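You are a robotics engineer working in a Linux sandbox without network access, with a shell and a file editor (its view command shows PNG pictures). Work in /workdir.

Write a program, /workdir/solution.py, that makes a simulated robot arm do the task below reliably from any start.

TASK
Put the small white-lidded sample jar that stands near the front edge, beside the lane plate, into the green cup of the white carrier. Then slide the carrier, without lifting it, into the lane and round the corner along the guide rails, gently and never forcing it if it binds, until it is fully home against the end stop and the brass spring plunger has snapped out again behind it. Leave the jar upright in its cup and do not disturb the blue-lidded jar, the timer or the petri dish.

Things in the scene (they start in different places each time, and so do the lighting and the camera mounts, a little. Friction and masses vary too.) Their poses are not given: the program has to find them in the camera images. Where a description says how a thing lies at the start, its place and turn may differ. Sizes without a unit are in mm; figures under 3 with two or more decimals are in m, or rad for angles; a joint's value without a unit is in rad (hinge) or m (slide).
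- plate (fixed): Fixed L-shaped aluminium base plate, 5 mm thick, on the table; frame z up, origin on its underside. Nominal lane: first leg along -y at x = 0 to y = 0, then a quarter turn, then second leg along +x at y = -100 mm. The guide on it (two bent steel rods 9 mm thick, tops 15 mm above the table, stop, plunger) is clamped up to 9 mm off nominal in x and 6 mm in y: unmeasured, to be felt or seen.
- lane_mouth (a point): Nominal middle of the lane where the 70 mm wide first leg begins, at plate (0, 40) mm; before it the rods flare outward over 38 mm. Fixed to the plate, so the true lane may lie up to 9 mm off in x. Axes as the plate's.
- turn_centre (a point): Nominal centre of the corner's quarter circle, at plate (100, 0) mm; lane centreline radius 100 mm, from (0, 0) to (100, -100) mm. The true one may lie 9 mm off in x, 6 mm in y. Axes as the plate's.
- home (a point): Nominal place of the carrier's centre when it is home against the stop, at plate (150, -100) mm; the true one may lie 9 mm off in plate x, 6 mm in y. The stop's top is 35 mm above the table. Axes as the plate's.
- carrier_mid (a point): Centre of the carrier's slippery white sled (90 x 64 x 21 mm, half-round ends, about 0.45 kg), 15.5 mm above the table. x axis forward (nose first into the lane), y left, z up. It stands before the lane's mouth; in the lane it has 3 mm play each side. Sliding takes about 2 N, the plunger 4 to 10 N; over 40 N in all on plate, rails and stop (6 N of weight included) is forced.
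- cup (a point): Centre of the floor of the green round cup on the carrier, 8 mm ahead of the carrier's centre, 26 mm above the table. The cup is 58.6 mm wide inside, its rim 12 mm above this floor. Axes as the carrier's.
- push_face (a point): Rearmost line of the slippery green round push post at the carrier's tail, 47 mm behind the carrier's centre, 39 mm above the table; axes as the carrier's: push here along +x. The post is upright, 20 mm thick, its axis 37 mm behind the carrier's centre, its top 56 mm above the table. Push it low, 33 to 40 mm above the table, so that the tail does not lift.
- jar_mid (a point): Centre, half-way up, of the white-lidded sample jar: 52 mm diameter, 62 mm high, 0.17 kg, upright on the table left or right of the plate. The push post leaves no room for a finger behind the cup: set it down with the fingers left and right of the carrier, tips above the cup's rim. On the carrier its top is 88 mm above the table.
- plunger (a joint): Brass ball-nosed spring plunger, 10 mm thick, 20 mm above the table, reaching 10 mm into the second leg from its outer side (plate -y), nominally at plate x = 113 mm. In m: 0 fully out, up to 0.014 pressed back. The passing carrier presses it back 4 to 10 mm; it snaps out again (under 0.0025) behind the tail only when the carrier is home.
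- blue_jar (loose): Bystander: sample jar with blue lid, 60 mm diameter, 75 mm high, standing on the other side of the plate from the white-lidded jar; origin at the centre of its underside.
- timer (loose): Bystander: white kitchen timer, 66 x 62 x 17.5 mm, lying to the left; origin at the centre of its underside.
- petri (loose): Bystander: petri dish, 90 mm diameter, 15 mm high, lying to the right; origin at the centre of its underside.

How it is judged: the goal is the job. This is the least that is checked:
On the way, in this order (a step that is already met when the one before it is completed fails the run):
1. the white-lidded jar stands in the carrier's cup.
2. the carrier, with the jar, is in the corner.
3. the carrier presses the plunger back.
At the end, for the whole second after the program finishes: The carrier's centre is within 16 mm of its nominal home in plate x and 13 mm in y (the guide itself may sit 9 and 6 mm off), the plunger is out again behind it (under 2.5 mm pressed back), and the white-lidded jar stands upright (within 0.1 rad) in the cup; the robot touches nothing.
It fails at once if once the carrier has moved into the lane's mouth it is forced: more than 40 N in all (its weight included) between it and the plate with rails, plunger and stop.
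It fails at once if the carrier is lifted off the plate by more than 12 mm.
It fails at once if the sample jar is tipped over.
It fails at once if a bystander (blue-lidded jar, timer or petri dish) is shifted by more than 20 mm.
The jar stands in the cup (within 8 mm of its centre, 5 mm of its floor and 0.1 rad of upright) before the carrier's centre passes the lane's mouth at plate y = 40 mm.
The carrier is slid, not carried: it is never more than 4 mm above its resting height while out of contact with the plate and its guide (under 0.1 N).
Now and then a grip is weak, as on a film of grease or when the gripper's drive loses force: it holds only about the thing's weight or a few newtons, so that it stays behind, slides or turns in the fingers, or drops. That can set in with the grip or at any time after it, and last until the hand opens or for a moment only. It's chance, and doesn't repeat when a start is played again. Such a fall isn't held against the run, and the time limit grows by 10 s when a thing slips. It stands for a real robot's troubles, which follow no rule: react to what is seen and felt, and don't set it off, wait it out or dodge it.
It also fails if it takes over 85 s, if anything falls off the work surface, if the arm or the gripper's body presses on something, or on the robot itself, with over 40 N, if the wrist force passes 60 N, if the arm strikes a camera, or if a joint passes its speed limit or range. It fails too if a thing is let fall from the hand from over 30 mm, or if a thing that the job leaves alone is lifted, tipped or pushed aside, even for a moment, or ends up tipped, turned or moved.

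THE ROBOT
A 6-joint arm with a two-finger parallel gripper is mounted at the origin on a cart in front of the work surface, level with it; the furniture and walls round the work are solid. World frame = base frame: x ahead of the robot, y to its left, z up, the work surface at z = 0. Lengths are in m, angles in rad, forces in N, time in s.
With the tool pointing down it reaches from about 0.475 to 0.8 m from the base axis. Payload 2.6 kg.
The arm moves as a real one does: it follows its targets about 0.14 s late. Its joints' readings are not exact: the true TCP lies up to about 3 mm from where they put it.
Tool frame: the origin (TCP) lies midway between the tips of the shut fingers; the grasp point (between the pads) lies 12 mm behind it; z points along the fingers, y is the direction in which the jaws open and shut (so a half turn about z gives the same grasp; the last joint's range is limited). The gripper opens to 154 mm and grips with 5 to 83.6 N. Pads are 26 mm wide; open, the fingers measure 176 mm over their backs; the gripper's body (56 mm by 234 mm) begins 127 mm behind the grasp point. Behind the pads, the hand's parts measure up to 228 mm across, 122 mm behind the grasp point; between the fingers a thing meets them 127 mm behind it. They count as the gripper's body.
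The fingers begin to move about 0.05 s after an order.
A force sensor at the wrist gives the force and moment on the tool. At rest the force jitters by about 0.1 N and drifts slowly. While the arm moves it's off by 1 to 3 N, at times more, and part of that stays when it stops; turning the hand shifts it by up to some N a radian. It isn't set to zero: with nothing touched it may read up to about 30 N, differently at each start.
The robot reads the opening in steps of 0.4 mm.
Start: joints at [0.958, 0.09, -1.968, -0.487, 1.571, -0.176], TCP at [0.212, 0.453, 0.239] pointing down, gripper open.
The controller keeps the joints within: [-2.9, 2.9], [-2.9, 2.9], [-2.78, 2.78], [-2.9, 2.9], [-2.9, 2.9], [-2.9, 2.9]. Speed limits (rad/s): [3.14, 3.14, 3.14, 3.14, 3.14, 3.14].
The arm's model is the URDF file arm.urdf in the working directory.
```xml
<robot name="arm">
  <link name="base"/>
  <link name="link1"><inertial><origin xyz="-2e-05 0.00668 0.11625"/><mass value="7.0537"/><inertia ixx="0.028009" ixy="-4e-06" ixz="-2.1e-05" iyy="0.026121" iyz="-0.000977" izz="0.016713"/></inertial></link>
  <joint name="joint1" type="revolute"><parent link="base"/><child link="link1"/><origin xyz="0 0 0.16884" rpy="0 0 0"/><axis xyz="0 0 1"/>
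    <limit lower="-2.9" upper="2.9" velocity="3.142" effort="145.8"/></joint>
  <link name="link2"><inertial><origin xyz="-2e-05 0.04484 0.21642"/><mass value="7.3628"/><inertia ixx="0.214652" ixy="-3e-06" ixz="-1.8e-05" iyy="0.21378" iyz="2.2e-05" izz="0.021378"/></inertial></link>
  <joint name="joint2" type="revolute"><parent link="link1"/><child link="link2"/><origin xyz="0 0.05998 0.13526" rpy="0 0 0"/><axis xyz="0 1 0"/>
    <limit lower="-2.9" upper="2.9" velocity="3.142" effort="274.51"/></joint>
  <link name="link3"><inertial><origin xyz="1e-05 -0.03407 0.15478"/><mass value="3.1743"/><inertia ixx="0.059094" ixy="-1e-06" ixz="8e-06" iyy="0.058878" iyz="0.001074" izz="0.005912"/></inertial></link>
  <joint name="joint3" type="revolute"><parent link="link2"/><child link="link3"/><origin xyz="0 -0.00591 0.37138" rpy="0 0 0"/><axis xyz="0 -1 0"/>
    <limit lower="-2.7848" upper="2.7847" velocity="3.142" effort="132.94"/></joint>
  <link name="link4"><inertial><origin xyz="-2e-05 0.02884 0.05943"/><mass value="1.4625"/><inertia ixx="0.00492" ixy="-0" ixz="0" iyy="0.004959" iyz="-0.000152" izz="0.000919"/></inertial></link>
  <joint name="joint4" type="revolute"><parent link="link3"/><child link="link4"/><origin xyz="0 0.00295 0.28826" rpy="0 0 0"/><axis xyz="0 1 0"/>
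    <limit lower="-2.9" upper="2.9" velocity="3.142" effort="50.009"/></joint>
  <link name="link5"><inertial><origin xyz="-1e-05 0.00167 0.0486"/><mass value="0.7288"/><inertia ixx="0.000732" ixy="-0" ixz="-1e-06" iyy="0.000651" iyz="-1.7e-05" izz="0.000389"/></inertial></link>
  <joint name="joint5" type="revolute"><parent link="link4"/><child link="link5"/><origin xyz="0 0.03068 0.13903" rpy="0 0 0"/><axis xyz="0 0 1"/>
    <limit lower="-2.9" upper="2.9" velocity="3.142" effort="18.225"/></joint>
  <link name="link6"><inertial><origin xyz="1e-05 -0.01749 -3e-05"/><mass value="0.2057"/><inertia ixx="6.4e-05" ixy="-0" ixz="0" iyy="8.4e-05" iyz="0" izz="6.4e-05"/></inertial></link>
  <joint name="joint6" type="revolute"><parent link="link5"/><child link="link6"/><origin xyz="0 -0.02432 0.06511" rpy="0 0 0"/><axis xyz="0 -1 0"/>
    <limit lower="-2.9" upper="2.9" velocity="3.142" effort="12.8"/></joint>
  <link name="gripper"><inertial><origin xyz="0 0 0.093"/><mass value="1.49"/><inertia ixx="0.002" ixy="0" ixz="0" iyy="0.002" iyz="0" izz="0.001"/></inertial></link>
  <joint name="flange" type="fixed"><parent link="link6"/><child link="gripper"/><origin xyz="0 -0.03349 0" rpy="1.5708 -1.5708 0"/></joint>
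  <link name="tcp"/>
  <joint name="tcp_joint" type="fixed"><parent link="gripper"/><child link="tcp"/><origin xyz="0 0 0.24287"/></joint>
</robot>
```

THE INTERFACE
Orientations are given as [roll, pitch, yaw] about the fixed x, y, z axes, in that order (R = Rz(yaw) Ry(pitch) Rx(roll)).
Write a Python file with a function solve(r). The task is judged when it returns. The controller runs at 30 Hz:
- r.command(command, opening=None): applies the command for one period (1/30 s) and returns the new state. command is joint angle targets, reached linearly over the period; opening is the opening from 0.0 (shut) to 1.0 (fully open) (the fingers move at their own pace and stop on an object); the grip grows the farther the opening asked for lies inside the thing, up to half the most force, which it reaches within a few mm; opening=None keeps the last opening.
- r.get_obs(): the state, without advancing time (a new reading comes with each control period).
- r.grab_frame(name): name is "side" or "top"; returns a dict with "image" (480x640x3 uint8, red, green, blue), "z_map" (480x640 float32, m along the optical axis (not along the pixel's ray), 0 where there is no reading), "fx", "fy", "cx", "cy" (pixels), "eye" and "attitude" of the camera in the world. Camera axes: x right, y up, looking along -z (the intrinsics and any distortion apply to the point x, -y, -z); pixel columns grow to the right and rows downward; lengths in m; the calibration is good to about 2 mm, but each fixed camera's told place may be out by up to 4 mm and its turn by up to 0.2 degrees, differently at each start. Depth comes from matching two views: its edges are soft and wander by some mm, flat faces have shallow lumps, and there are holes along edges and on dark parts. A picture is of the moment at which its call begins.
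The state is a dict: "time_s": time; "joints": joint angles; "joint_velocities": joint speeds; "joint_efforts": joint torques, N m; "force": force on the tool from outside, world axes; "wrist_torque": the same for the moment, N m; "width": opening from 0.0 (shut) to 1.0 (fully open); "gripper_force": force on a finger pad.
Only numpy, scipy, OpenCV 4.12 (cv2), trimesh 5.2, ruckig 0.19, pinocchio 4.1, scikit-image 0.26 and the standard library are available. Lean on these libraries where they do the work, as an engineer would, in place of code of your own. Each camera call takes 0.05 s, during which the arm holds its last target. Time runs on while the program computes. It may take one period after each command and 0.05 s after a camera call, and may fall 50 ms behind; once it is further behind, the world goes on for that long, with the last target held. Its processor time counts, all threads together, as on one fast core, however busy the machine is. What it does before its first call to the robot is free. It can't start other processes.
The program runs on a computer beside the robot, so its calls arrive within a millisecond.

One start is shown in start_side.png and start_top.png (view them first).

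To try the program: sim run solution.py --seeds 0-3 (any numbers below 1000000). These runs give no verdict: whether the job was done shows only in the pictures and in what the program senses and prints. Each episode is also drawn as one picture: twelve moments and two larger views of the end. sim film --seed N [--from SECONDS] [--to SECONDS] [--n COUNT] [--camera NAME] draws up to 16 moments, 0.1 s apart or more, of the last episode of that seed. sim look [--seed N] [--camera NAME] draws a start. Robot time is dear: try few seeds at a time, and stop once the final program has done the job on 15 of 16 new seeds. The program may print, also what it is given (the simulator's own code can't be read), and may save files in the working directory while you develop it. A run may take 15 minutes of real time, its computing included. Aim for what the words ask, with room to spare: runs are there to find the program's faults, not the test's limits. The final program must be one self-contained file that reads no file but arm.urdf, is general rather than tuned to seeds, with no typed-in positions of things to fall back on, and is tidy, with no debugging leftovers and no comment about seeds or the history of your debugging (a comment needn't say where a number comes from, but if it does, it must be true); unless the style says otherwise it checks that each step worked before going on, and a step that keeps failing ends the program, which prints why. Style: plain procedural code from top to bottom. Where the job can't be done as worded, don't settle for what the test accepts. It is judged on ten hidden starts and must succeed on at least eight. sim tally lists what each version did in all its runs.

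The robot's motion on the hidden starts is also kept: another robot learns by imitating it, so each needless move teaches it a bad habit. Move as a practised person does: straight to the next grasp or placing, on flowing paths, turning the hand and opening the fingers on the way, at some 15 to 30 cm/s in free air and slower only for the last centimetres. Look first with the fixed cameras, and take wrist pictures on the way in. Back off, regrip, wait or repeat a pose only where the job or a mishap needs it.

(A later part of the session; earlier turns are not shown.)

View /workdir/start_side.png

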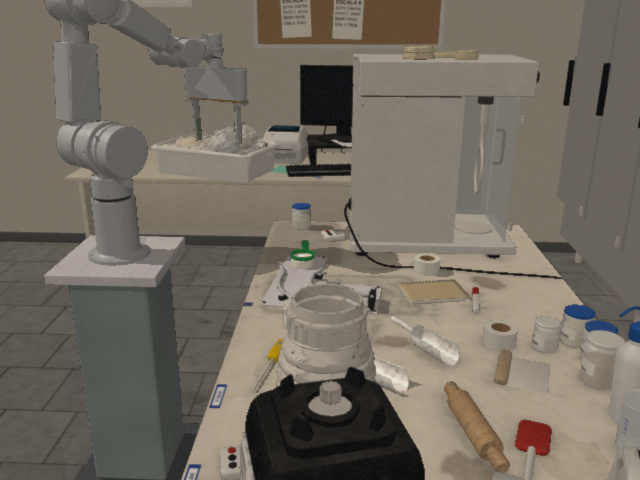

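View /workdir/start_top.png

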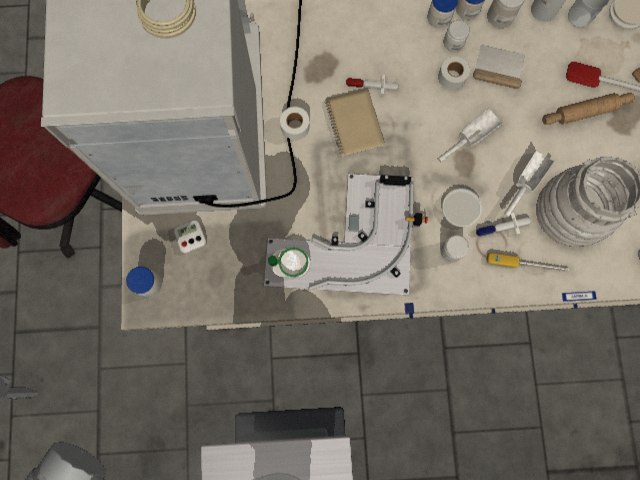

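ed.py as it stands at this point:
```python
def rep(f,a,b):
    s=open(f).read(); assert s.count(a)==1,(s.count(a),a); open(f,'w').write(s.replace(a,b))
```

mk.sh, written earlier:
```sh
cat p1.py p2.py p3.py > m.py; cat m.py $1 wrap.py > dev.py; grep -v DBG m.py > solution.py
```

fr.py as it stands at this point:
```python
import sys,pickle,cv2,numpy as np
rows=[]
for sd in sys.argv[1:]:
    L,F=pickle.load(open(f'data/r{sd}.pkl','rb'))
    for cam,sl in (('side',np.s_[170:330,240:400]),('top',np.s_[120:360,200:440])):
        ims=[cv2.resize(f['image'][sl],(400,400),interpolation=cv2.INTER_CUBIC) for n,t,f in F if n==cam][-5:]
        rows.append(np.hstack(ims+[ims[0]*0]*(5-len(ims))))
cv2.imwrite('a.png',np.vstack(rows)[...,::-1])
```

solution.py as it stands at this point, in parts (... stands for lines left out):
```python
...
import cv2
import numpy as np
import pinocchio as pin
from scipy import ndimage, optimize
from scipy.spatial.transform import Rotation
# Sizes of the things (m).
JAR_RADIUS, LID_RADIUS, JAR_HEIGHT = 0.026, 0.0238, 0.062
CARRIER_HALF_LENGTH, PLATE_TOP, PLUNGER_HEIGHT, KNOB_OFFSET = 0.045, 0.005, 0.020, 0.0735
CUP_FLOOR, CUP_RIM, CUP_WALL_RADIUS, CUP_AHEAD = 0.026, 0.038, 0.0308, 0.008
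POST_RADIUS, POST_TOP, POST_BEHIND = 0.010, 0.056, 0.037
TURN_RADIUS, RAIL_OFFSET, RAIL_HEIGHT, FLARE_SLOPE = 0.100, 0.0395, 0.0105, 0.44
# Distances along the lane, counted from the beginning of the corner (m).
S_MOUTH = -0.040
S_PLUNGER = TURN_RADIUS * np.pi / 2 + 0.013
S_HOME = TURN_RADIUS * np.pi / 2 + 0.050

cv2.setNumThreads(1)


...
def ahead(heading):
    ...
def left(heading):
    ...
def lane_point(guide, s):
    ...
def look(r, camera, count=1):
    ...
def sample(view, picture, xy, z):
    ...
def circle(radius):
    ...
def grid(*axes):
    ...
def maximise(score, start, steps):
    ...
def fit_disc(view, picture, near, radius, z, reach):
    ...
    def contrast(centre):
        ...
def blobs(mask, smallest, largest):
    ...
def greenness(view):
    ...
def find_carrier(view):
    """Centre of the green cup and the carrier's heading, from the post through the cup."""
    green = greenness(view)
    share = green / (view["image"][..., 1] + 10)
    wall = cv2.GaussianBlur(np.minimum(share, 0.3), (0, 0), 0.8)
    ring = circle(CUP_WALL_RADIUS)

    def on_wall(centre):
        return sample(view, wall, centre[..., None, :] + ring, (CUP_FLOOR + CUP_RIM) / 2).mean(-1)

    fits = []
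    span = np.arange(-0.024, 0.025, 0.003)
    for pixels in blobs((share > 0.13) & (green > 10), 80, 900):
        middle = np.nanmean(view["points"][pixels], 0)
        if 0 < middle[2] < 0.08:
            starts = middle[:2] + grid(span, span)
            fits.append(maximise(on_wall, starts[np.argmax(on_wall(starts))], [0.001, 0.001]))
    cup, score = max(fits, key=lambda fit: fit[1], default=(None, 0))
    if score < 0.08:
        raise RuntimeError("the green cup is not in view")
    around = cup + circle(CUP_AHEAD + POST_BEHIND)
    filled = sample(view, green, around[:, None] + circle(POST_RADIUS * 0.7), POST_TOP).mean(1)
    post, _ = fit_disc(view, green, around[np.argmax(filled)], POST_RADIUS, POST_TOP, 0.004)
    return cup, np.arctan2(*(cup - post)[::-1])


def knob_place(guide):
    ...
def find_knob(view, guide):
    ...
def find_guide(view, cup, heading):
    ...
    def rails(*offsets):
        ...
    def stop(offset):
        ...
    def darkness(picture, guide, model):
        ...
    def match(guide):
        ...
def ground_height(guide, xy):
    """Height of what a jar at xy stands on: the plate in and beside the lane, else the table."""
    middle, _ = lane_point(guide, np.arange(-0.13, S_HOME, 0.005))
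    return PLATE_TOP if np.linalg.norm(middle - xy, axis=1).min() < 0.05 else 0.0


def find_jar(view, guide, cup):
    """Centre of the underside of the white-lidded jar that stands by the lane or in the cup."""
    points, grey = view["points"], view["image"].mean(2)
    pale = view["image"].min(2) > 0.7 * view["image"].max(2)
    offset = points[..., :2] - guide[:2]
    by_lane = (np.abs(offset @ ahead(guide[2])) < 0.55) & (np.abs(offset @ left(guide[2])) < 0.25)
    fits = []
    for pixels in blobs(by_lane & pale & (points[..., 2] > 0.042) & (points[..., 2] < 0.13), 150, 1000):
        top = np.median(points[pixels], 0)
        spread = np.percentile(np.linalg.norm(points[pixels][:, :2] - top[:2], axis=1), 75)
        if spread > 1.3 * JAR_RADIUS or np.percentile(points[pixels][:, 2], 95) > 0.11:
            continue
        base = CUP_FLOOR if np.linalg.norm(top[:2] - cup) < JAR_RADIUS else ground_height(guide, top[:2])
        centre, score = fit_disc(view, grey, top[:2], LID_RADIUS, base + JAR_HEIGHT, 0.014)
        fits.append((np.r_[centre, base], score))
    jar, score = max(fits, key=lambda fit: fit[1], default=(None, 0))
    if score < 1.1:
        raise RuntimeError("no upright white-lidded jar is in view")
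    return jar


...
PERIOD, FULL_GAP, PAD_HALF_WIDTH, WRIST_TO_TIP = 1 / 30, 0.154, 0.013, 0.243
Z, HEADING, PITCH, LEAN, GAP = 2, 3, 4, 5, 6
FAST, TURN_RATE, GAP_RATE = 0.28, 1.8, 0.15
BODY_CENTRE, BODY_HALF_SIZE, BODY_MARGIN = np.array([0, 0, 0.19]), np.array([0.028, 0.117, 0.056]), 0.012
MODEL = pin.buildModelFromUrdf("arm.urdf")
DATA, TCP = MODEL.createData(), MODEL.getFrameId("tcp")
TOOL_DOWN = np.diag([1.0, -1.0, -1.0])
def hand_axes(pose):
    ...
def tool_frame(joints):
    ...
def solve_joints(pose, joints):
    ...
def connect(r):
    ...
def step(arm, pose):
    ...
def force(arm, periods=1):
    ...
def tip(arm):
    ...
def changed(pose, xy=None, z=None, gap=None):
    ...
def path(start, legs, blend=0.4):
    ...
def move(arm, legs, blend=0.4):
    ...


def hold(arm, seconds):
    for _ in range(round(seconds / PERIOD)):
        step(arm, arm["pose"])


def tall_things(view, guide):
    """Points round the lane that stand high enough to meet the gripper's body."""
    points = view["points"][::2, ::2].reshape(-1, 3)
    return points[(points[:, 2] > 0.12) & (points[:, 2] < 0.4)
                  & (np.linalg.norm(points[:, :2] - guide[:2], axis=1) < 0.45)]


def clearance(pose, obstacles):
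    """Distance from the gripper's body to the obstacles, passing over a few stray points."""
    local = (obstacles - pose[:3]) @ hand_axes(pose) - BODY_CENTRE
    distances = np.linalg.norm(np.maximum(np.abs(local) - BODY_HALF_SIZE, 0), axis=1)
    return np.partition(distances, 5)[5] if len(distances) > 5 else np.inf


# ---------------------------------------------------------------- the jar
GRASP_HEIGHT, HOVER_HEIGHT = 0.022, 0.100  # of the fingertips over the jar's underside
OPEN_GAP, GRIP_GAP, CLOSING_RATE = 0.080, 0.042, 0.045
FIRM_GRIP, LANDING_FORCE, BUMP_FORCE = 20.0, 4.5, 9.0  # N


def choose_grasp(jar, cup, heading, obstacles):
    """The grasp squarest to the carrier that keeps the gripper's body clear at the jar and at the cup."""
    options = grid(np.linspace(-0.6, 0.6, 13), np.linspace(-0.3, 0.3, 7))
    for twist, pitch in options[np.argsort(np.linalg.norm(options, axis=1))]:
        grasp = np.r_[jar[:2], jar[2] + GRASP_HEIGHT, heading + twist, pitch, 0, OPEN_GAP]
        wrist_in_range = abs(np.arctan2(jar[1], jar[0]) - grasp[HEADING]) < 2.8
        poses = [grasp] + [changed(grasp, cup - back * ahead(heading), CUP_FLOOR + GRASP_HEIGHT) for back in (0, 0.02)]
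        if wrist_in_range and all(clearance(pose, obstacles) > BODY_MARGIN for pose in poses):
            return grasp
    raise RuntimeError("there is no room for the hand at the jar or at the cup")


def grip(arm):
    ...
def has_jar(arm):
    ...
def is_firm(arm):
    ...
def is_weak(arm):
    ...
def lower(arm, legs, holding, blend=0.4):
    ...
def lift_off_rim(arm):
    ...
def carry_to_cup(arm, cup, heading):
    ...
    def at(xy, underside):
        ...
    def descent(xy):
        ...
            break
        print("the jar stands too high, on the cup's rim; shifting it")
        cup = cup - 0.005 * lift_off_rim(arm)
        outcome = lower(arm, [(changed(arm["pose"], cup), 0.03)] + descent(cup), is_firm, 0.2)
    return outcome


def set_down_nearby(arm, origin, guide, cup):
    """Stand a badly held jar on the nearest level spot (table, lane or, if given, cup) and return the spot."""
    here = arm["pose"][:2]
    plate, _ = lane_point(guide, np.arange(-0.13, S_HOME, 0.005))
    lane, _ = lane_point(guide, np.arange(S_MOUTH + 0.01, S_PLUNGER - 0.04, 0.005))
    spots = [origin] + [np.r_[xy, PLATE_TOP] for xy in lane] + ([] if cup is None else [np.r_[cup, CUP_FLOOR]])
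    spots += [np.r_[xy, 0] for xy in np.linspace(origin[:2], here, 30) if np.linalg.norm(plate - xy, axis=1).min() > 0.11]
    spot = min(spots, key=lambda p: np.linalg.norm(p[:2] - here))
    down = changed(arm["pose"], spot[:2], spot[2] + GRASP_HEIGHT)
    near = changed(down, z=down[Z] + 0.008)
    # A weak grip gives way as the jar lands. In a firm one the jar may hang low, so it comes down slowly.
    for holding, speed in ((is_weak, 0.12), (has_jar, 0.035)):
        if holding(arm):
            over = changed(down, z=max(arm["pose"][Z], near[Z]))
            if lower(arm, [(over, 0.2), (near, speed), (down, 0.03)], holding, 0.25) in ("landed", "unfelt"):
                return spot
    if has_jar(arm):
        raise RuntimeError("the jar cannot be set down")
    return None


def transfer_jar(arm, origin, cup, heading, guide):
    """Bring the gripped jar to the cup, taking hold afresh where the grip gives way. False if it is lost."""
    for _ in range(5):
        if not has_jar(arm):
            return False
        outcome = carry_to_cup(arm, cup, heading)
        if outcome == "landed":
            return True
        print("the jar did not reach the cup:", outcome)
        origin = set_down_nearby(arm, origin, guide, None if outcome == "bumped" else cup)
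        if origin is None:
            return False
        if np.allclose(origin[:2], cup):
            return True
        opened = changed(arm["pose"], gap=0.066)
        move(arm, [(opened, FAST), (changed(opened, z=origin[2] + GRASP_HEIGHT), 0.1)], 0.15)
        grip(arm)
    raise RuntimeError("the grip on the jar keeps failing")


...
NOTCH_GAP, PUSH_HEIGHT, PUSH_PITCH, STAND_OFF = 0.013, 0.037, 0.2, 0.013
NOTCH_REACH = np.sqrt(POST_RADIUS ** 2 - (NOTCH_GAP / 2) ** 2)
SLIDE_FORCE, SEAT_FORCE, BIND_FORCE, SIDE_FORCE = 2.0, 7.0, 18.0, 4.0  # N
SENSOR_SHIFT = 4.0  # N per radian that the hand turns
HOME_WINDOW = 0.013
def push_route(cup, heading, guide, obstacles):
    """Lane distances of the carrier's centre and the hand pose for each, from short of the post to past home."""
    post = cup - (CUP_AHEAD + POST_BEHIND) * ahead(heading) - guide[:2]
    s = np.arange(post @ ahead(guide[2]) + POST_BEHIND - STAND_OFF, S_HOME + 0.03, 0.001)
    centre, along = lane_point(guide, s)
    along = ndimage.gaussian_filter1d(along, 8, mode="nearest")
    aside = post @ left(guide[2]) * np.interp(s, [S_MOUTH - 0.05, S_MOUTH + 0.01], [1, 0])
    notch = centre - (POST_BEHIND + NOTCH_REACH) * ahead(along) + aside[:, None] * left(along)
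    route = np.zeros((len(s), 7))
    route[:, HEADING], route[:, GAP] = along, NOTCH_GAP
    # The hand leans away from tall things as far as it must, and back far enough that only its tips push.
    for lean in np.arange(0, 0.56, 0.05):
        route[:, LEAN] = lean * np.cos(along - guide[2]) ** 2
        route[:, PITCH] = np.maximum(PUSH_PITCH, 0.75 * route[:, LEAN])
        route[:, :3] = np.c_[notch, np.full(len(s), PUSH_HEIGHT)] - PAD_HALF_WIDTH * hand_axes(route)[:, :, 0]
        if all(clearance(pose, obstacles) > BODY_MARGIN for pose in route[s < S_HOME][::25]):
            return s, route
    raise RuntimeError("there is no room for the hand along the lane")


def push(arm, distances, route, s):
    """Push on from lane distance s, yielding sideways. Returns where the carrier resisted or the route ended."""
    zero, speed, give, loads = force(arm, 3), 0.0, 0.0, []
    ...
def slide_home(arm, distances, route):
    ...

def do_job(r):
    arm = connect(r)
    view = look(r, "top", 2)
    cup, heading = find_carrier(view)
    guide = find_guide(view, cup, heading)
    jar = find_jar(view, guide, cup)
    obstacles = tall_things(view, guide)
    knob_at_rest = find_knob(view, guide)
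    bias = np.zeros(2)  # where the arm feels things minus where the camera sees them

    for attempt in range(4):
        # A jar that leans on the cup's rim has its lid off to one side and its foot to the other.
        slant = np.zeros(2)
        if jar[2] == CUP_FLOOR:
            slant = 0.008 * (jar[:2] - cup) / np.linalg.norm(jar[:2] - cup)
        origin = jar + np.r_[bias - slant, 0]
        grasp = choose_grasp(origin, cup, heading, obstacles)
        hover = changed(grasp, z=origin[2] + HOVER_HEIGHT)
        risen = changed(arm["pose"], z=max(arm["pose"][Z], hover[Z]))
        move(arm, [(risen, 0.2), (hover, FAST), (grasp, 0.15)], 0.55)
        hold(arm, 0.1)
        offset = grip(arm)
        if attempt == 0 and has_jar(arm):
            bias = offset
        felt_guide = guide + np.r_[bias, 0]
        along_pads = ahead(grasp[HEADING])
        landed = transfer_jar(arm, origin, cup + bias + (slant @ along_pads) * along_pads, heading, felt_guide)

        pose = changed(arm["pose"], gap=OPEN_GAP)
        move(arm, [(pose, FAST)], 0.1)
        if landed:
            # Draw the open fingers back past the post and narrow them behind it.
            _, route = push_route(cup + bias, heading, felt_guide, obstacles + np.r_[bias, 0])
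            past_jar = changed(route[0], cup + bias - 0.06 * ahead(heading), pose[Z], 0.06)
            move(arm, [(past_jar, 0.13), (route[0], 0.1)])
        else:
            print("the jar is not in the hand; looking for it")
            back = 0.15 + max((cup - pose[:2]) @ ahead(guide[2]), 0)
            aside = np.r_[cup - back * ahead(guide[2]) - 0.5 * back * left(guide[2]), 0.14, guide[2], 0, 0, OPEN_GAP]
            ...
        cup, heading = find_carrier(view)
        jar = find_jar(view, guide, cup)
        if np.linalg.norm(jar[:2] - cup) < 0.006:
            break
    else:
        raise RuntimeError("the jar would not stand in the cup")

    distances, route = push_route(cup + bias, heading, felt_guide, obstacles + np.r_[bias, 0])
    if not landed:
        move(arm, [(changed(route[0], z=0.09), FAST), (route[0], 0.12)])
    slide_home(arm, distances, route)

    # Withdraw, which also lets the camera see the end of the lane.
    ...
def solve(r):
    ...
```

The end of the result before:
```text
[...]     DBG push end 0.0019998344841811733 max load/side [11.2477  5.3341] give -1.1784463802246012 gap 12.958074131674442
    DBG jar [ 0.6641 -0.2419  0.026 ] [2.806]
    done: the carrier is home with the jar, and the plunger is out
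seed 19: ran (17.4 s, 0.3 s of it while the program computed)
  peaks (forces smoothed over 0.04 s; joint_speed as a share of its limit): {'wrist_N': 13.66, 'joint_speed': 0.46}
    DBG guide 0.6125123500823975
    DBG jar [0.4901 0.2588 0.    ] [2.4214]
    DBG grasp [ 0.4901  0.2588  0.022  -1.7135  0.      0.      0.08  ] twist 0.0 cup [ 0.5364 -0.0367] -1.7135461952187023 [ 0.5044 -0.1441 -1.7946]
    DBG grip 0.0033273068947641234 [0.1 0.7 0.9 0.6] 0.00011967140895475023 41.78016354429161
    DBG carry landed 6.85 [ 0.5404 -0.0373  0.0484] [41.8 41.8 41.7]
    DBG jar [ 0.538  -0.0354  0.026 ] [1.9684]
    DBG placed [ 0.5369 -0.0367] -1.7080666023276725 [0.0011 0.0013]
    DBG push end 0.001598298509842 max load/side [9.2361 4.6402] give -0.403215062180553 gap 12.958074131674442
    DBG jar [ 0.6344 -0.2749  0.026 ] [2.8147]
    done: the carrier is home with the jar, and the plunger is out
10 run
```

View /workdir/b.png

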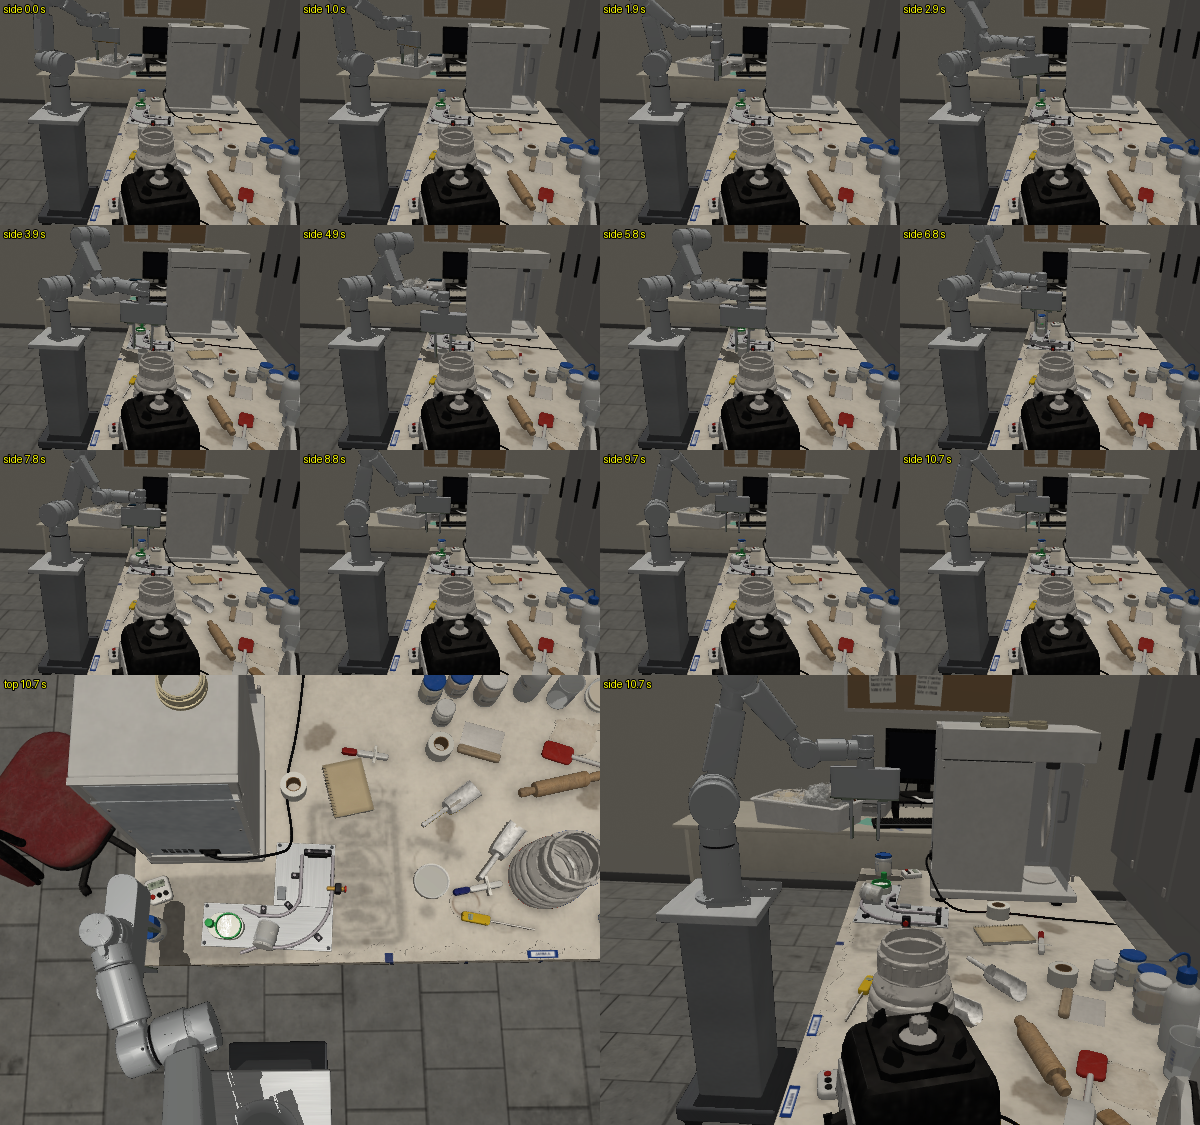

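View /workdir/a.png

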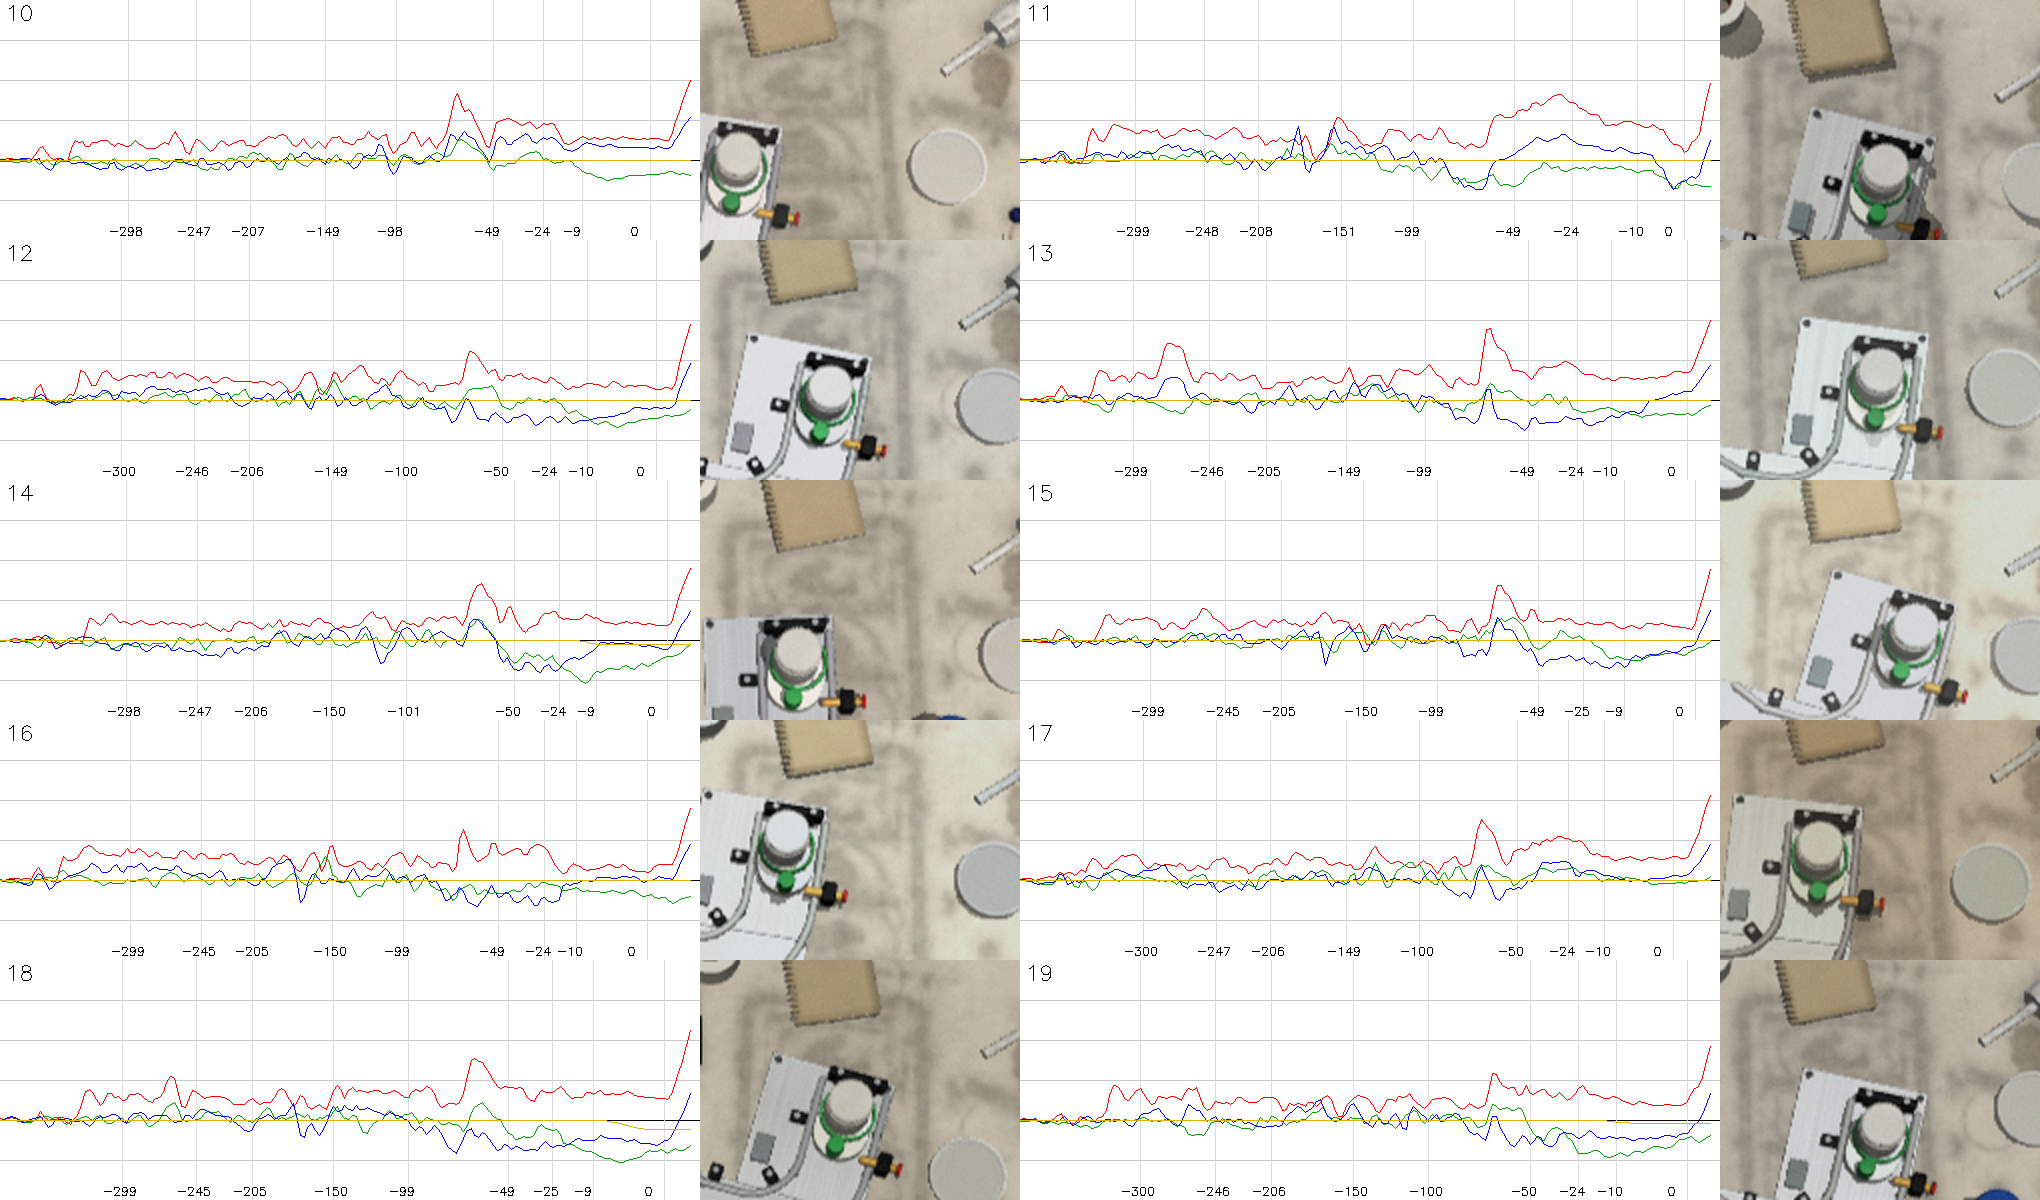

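```bash
cd /workdir; grep "DBG cup" last.txt | awk '{print $3}' | sort | head -3; python3 - <<'E'
from ed import rep
rep('p1.py',"if score < 1.1:","if score < 1.0:")
rep('p1.py',"np.arange(-0.024, 0.025, 0.003)","np.arange(-0.033, 0.034, 0.003)")
rep('p1.py',"(green > 10), 80, 900","(green > 7), 50, 900")
rep('p1.py',"if score < 0.08:","if score < 0.07:")
s=open('p3.py').read()
a=s.index("def tall_things"); b=s.index("def clearance")
s=s[:a]+'''def tall_things(view, guide, jar):
    """Points round the lane, other than the jar's, that stand high enough to meet the gripper's body."""
    points = view["points"][::2, ::2].reshape(-1, 3)
    points = points[(points[:, 2] > 0.068) & (points[:, 2] < 0.4)]
    return points[(np.linalg.norm(points[:, :2] - guide[:2], axis=1) < 0.5)
                  & (np.linalg.norm(points[:, :2] - jar[:2], axis=1) > 2 * JAR_RADIUS)]


'''+s[b:]
s=s.replace('''else np.inf

''','''else np.inf


def first_with_room(plans, obstacles):
    """Index of the first list of poses that keeps its margin from the obstacles, else of the roomiest."""
    rooms = []
    for poses in plans:
        rooms.append(min(clearance(pose, obstacles) for pose in poses))
        if rooms[-1] > BODY_MARGIN:
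            break
    if max(rooms) < BODY_MARGIN / 4:
        raise RuntimeError("there is no room for the hand")
    return np.argmax(rooms)

''')
a=s.index("    for twist, pitch in options"); b=s.index("def grip(")
s=s[:a]+'''    grasps = [np.r_[jar[:2], jar[2] + GRASP_HEIGHT, heading + twist, pitch, 0, OPEN_GAP]
              for twist, pitch in options[np.argsort(np.linalg.norm(options, axis=1))]
              if abs(np.arctan2(jar[1], jar[0]) - heading - twist) < WRIST_RANGE]
    at_cup = cup, cup - 0.02 * ahead(heading)
    plans = ([grasp] + [changed(grasp, xy, CUP_FLOOR + GRASP_HEIGHT) for xy in at_cup] for grasp in grasps)
    return grasps[first_with_room(plans, obstacles)]


def level_spots(view, guide, jar, cup):
    """Places on the way where the jar could be stood if need be: where it is, bare table, and the lane."""
    heights = cv2.blur(np.nan_to_num(view["points"][..., 2]), (3, 3))
    plate, _ = lane_point(guide, np.arange(S_PLATE, S_HOME, 0.005))
    lane, _ = lane_point(guide, np.arange(S_MOUTH + 0.01, S_PLUNGER - 0.04, 0.005))
    table = [xy for xy in np.linspace(jar[:2], cup, 40) if np.linalg.norm(plate - xy, axis=1).min() > 0.11
             and sample(view, heights, xy + circle(JAR_RADIUS + 0.012), 0.01).max() < 0.011]
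    return np.array([jar] + [np.r_[xy, 0] for xy in table] + [np.r_[xy, PLATE_TOP] for xy in lane])


'''+s[b:]
a=s.index("def set_down_nearby"); b=s.index("    down = changed")
s=s[:a]+'''def set_down_nearby(arm, spots):
    """Stand a badly held jar on the nearest of the spots. Returns the spot, or None if the jar is lost."""
    spot = min(spots, key=lambda p: np.linalg.norm(p[:2] - arm["pose"][:2]))
'''+s[b:]
a=s.index("    route = np.zeros"); b=s.index("def push(")
s=s[:a]+'''    # The hand leans away from tall things as far as it must, and back far enough that only its tips push.
    routes = []
    for lean in np.arange(0, 0.56, 0.05):
        route = np.zeros((len(s), 7))
        route[:, HEADING], route[:, GAP] = along, NOTCH_GAP
        route[:, LEAN] = lean * np.cos(along - guide[2]) ** 2
        route[:, PITCH] = np.maximum(PUSH_PITCH, 0.75 * route[:, LEAN])
        route[:, :3] = np.c_[notch, np.full(len(s), PUSH_HEIGHT)] - PAD_HALF_WIDTH * hand_axes(route)[:, :, 0]
        routes.append(route)
    return s, routes[first_with_room((route[s < S_HOME][::25] for route in routes), obstacles)]


'''+s[b:]
open('p3.py','w').write(s)
rep('p3.py',"def transfer_jar(arm, origin, cup, heading, guide):","def transfer_jar(arm, cup, heading, spots):")
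rep('p3.py','''        origin = set_down_nearby(arm, origin, guide, None if outcome == "bumped" else cup)
        if origin is None:
            return False
        if np.allclose(origin[:2], cup):''','''        spot = set_down_nearby(arm, spots if outcome == "bumped" else [*spots, np.r_[cup, CUP_FLOOR]])
        if spot is None:
            return False
        if np.allclose(spot[:2], cup):''')
rep('p3.py',"changed(opened, z=origin[2]","changed(opened, z=spot[2]")
rep('p3.py',"landed = transfer_jar(arm, origin, cup + bias + (slant @ along_pads) * along_pads, heading, felt_guide)","landed = transfer_jar(arm, cup + bias + (slant @ along_pads) * along_pads, heading, spots + np.r_[bias, 0])")
rep('p3.py',"        felt_guide = guide + np.r_[bias, 0]\n","        felt_guide, felt_obstacles = guide + np.r_[bias, 0], obstacles + np.r_[bias, 0]\n")
rep('p3.py',"        hover = changed(grasp","        spots = level_spots(view, guide, jar, cup)\n        hover = changed(grasp")
rep('p3.py',"= tall_things(view, guide)","= tall_things(view, guide, jar)")
rep('p3.py',"= 0.022, 0.100","= 0.026, 0.100")
rep('p3.py',"FIRM_GRIP, LANDING","WRIST_RANGE = 2.8  # rad between the hand's heading and the arm's\nFIRM_GRIP, LANDING")
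s=open('p3.py').read().replace("felt_guide, obstacles + np.r_[bias, 0])","felt_guide, felt_obstacles)"); open('p3.py','w').write(s)
rep('p3.py','''    heights = cv2.blur(np.nan_to_num(view["points"][..., 2]), (3, 3))
''','''    off_jar = np.linalg.norm(view["points"][..., :2] - jar[:2], axis=-1) > JAR_RADIUS + 0.015
    heights = cv2.blur(np.where(off_jar, view["points"][..., 2], 0), (3, 3))
''')
rep('p1.py',"np.arange(-0.13, S_HOME","np.arange(S_PLATE, S_HOME")
rep('p1.py',"S_MOUTH = -0.040","S_PLATE, S_MOUTH = -0.130, -0.040")
E
sh mk.sh; cat > t5.py <<'E'
from m import *
import m,pickle,sys
class R:
    def __init__(s,fs): s.fs=list(fs)
    def grab_frame(s,n): return s.fs.pop(0)
m.print=lambda *a:0
for sd in range(20):
    L,F=pickle.load(open(f'data/r{sd}.pkl','rb')); T=[f for n,t,f in F if n=='top']
    w=look(R(T[:2]),'top',2); c,h=find_carrier(w); g=find_guide(w,c,h); j=find_jar(w,g,c); ob=tall_things(w,g,j)
    gr=choose_grasp(j,c,h,ob); s,ro=push_route(c,h,g,ob); sp=level_spots(w,g,j,c)
    cl=[]
    for q,o,st in L[::2]:
        f=tool_frame(st['joints']); a,b,p=Rotation.from_matrix(f.rotation@TOOL_DOWN).as_euler('ZXY'); cl.append(clearance(np.r_[f.translation,a,-p,b,0],ob))
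    print(sd,round(gr[3]-h,2),round(gr[4],2),round(ro[0,5],2),(sp[:,2]==0).sum(),'flown clearance %.3f'%min(cl), np.round(find_carrier(look(R([T[2]]),'top'))[0]-c,4))
E
python3 t5.py; sed -n '/^# -* the carrier/,$p' solution.py; awk 'length>120' solution.py; wc -l solution.py
```

```text
0.1301049441099167
0.1301872581243515
0.13076643645763397
undefined set() unused {'solve', '_'}
0 0.0 0.0 0.4 20 flown clearance 0.002 [ 0.0013 -0.0008]
1 0.0 0.0 0.0 4 flown clearance 0.025 [0.0001 0.    ]
2 -0.3 -0.3 0.25 7 flown clearance 0.000 [-0.      0.0002]
3 0.0 0.0 0.0 9 flown clearance 0.000 [-0. -0.]
4 -0.4 -0.3 0.45 14 flown clearance 0.000 [0.0002 0.    ]
5 0.0 0.0 0.05 18 flown clearance 0.007 [0.0018 0.0003]
6 0.0 0.0 0.15 21 flown clearance 0.011 [0.     0.0001]
7 0.0 0.0 0.35 18 flown clearance 0.001 [-0.0001  0.    ]
8 0.0 0.0 0.0 6 flown clearance 0.020 [-0.0001 -0.    ]
9 0.0 0.0 0.0 11 flown clearance 0.000 [0.0004 0.0003]
10 0.1 0.0 0.1 12 flown clearance 0.000 [-0.0001  0.0001]
11 0.0 0.0 0.3 20 flown clearance 0.000 [0.0002 0.0002]
12 -0.1 -0.1 0.25 12 flown clearance 0.005 [-0. -0.]
13 0.0 0.0 0.15 11 flown clearance 0.011 [-0.0001  0.0001]
14 0.0 0.0 0.0 15 flown clearance 0.028 [-0.  0.]
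15 0.0 0.0 0.4 19 flown clearance 0.000 [0.0001 0.0001]
16 -0.5 -0.3 0.35 10 flown clearance 0.005 [0.0001 0.0001]
17 -0.2 -0.2 0.15 11 flown clearance 0.005 [0.0001 0.    ]
18 -0.1 -0.1 0.35 9 flown clearance 0.000 [0.0005 0.0002]
19 0.0 0.0 0.25 21 flown clearance 0.007 [ 0.0005 -0.    ]
# ---------------------------------------------------------------- the carrier
# The post is pushed in the notch between the slightly parted fingertips, which keeps it from sliding off.
NOTCH_GAP, PUSH_HEIGHT, PUSH_PITCH, STAND_OFF = 0.013, 0.037, 0.2, 0.013
NOTCH_REACH = np.sqrt(POST_RADIUS ** 2 - (NOTCH_GAP / 2) ** 2)
SLIDE_FORCE, SEAT_FORCE, BIND_FORCE, SIDE_FORCE = 2.0, 7.0, 18.0, 4.0  # N
SENSOR_SHIFT = 4.0  # N per radian that the hand turns
HOME_WINDOW = 0.013


def push_route(cup, heading, guide, obstacles):
    """Lane distances of the carrier's centre and the hand pose for each, from short of the post to past home."""
    post = cup - (CUP_AHEAD + POST_BEHIND) * ahead(heading) - guide[:2]
    s = np.arange(post @ ahead(guide[2]) + POST_BEHIND - STAND_OFF, S_HOME + 0.03, 0.001)
    centre, along = lane_point(guide, s)
    along = ndimage.gaussian_filter1d(along, 8, mode="nearest")
    aside = post @ left(guide[2]) * np.interp(s, [S_MOUTH - 0.05, S_MOUTH + 0.01], [1, 0])
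    notch = centre - (POST_BEHIND + NOTCH_REACH) * ahead(along) + aside[:, None] * left(along)
    # The hand leans away from tall things as far as it must, and back far enough that only its tips push.
    routes = []
    for lean in np.arange(0, 0.56, 0.05):
        route = np.zeros((len(s), 7))
        route[:, HEADING], route[:, GAP] = along, NOTCH_GAP
        route[:, LEAN] = lean * np.cos(along - guide[2]) ** 2
        route[:, PITCH] = np.maximum(PUSH_PITCH, 0.75 * route[:, LEAN])
        route[:, :3] = np.c_[notch, np.full(len(s), PUSH_HEIGHT)] - PAD_HALF_WIDTH * hand_axes(route)[:, :, 0]
        routes.append(route)
    return s, routes[first_with_room((route[s < S_HOME][::25] for route in routes), obstacles)]


def push(arm, distances, route, s):
    """Push on from lane distance s, yielding sideways. Returns where the carrier resisted or the route ended."""
    zero, speed, give, loads = force(arm, 3), 0.0, 0.0, []
    while s < distances[-1]:
        pose = np.array([np.interp(s, distances, column) for column in route.T])
        forward, sideways = ahead(pose[HEADING]), left(pose[HEADING])
        shift = SENSOR_SHIFT * np.linalg.norm((pose - arm["pose"])[HEADING:GAP])
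        step(arm, changed(pose, pose[:2] + give * sideways))
        zero += np.clip(force(arm, 3) + SLIDE_FORCE * np.r_[forward, 0] - zero, -shift, shift)
        felt = (force(arm, 2) - zero)[:2]
        load, side = -felt @ forward, felt @ sideways
        loads.append(load)
        behind = (pose[:2] - tip(arm)[:2]) @ forward
        seated = s - behind > S_HOME - HOME_WINDOW and load > min(loads[-30:]) + SEAT_FORCE
        if seated or np.linalg.norm(felt) > BIND_FORCE:
            step(arm, changed(arm["pose"], arm["pose"][:2] - (behind + 0.001) * forward))
            return s - behind
        give = np.clip(give + 0.003 * PERIOD * (side - np.clip(side, -SIDE_FORCE, SIDE_FORCE)), -0.01, 0.01)
        wanted = np.interp(s, [distances[0] + 0.02, distances[0] + 0.04, S_HOME - 0.095, S_HOME - 0.075,
                               S_HOME - 0.02, S_HOME - 0.005], [0.04, 0.08, 0.08, 0.05, 0.05, 0.013])
        wanted *= np.interp(np.linalg.norm(felt), [0.5 * BIND_FORCE, BIND_FORCE], [1, 0.2])
        speed = min(wanted, speed + 0.2 * PERIOD)
        s += speed * PERIOD
    return s


def slide_home(arm, distances, route):
    """Push to the stop; where the carrier binds, ease off and come again a little to one side."""
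    s = distances[0]
    for aside in (0.0, 0.003, -0.003):
        shifted = route.copy()
        shifted[:, :2] += aside * left(route[:, HEADING])
        index = np.searchsorted(distances, s)
        move(arm, [(shifted[index], 0.06)], 0.15)
        s = push(arm, distances, shifted, distances[index])
        if s > S_HOME + 2 * HOME_WINDOW:
            raise RuntimeError("the end stop was not felt")
        if s > S_HOME - HOME_WINDOW:
            return
        print("the carrier binds; easing off")
        s -= 0.008
    raise RuntimeError("the carrier keeps binding in the lane")


# ---------------------------------------------------------------- the job

def do_job(r):
    arm = connect(r)
    view = look(r, "top", 2)
    cup, heading = find_carrier(view)
    guide = find_guide(view, cup, heading)
    jar = find_jar(view, guide, cup)
    obstacles = tall_things(view, guide, jar)
    knob_at_rest = find_knob(view, guide)
    bias = np.zeros(2)  # where the arm feels things minus where the camera sees them

    for attempt in range(4):
        # A jar that leans on the cup's rim has its lid off to one side and its foot to the other.
        slant = np.zeros(2)
        if jar[2] == CUP_FLOOR:
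            slant = 0.008 * (jar[:2] - cup) / np.linalg.norm(jar[:2] - cup)
        origin = jar + np.r_[bias - slant, 0]
        grasp = choose_grasp(origin, cup, heading, obstacles)
        spots = level_spots(view, guide, jar, cup)
        hover = changed(grasp, z=origin[2] + HOVER_HEIGHT)
        risen = changed(arm["pose"], z=max(arm["pose"][Z], hover[Z]))
        move(arm, [(risen, 0.2), (hover, FAST), (grasp, 0.15)], 0.55)
        hold(arm, 0.1)
        offset = grip(arm)
        if attempt == 0 and has_jar(arm):
            bias = offset
        felt_guide, felt_obstacles = guide + np.r_[bias, 0], obstacles + np.r_[bias, 0]
        along_pads = ahead(grasp[HEADING])
        landed = transfer_jar(arm, cup + bias + (slant @ along_pads) * along_pads, heading, spots + np.r_[bias, 0])

        pose = changed(arm["pose"], gap=OPEN_GAP)
        move(arm, [(pose, FAST)], 0.1)
        if landed:
            # Draw the open fingers back past the post and narrow them behind it.
            _, route = push_route(cup + bias, heading, felt_guide, felt_obstacles)
            past_jar = changed(route[0], cup + bias - 0.06 * ahead(heading), pose[Z], 0.06)
            move(arm, [(past_jar, 0.13), (route[0], 0.1)])
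        else:
            print("the jar is not in the hand; looking for it")
            back = 0.15 + max((cup - pose[:2]) @ ahead(guide[2]), 0)
            aside = np.r_[cup - back * ahead(guide[2]) - 0.5 * back * left(guide[2]), 0.14, guide[2], 0, 0, OPEN_GAP]
            move(arm, [(changed(pose, z=0.13), 0.2), (aside, FAST)])
            hold(arm, 0.15)
        view = look(r, "top")
        cup, heading = find_carrier(view)
        jar = find_jar(view, guide, cup)
        if np.linalg.norm(jar[:2] - cup) < 0.006:
            break
    else:
        raise RuntimeError("the jar would not stand in the cup")

    distances, route = push_route(cup + bias, heading, felt_guide, felt_obstacles)
    if not landed:
        move(arm, [(changed(route[0], z=0.09), FAST), (route[0], 0.12)])
    slide_home(arm, distances, route)

    # Withdraw, which also lets the camera see the end of the lane.
    pose = arm["pose"]
    back = -ahead(pose[HEADING])
    move(arm, [(changed(pose, pose[:2] + 0.01 * back), 0.1), (changed(pose, pose[:2] + 0.13 * back, 0.1), FAST)])
    hold(arm, 0.15)
    view = look(r, "top")
    home_cup, _ = lane_point(guide, S_HOME + CUP_AHEAD)
    jar = find_jar(view, guide, home_cup)
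    if np.linalg.norm(jar[:2] - home_cup) > 0.012:
        raise RuntimeError("the jar is not seen at the end of the lane")
    if (find_knob(view, guide) - knob_at_rest) @ ahead(guide[2]) > 0.0025:
        raise RuntimeError("the plunger has not snapped out")


def solve(r):
    try:
        do_job(r)
        print("done: the carrier is home with the jar, and the plunger is out")
    except RuntimeError as reason:
        print("stopped:", reason)
    starts = grid(np.arange(0.08, 0.151, 0.005), np.arange(-0.035, 0.036, 0.005), heading + np.arange(-0.45, 0.46, 0.03))
    return {"robot": r, "state": state, "pose": pose, "joints": state["joints"], "forces": [state["force"]], "grips": []}
636 solution.py
```

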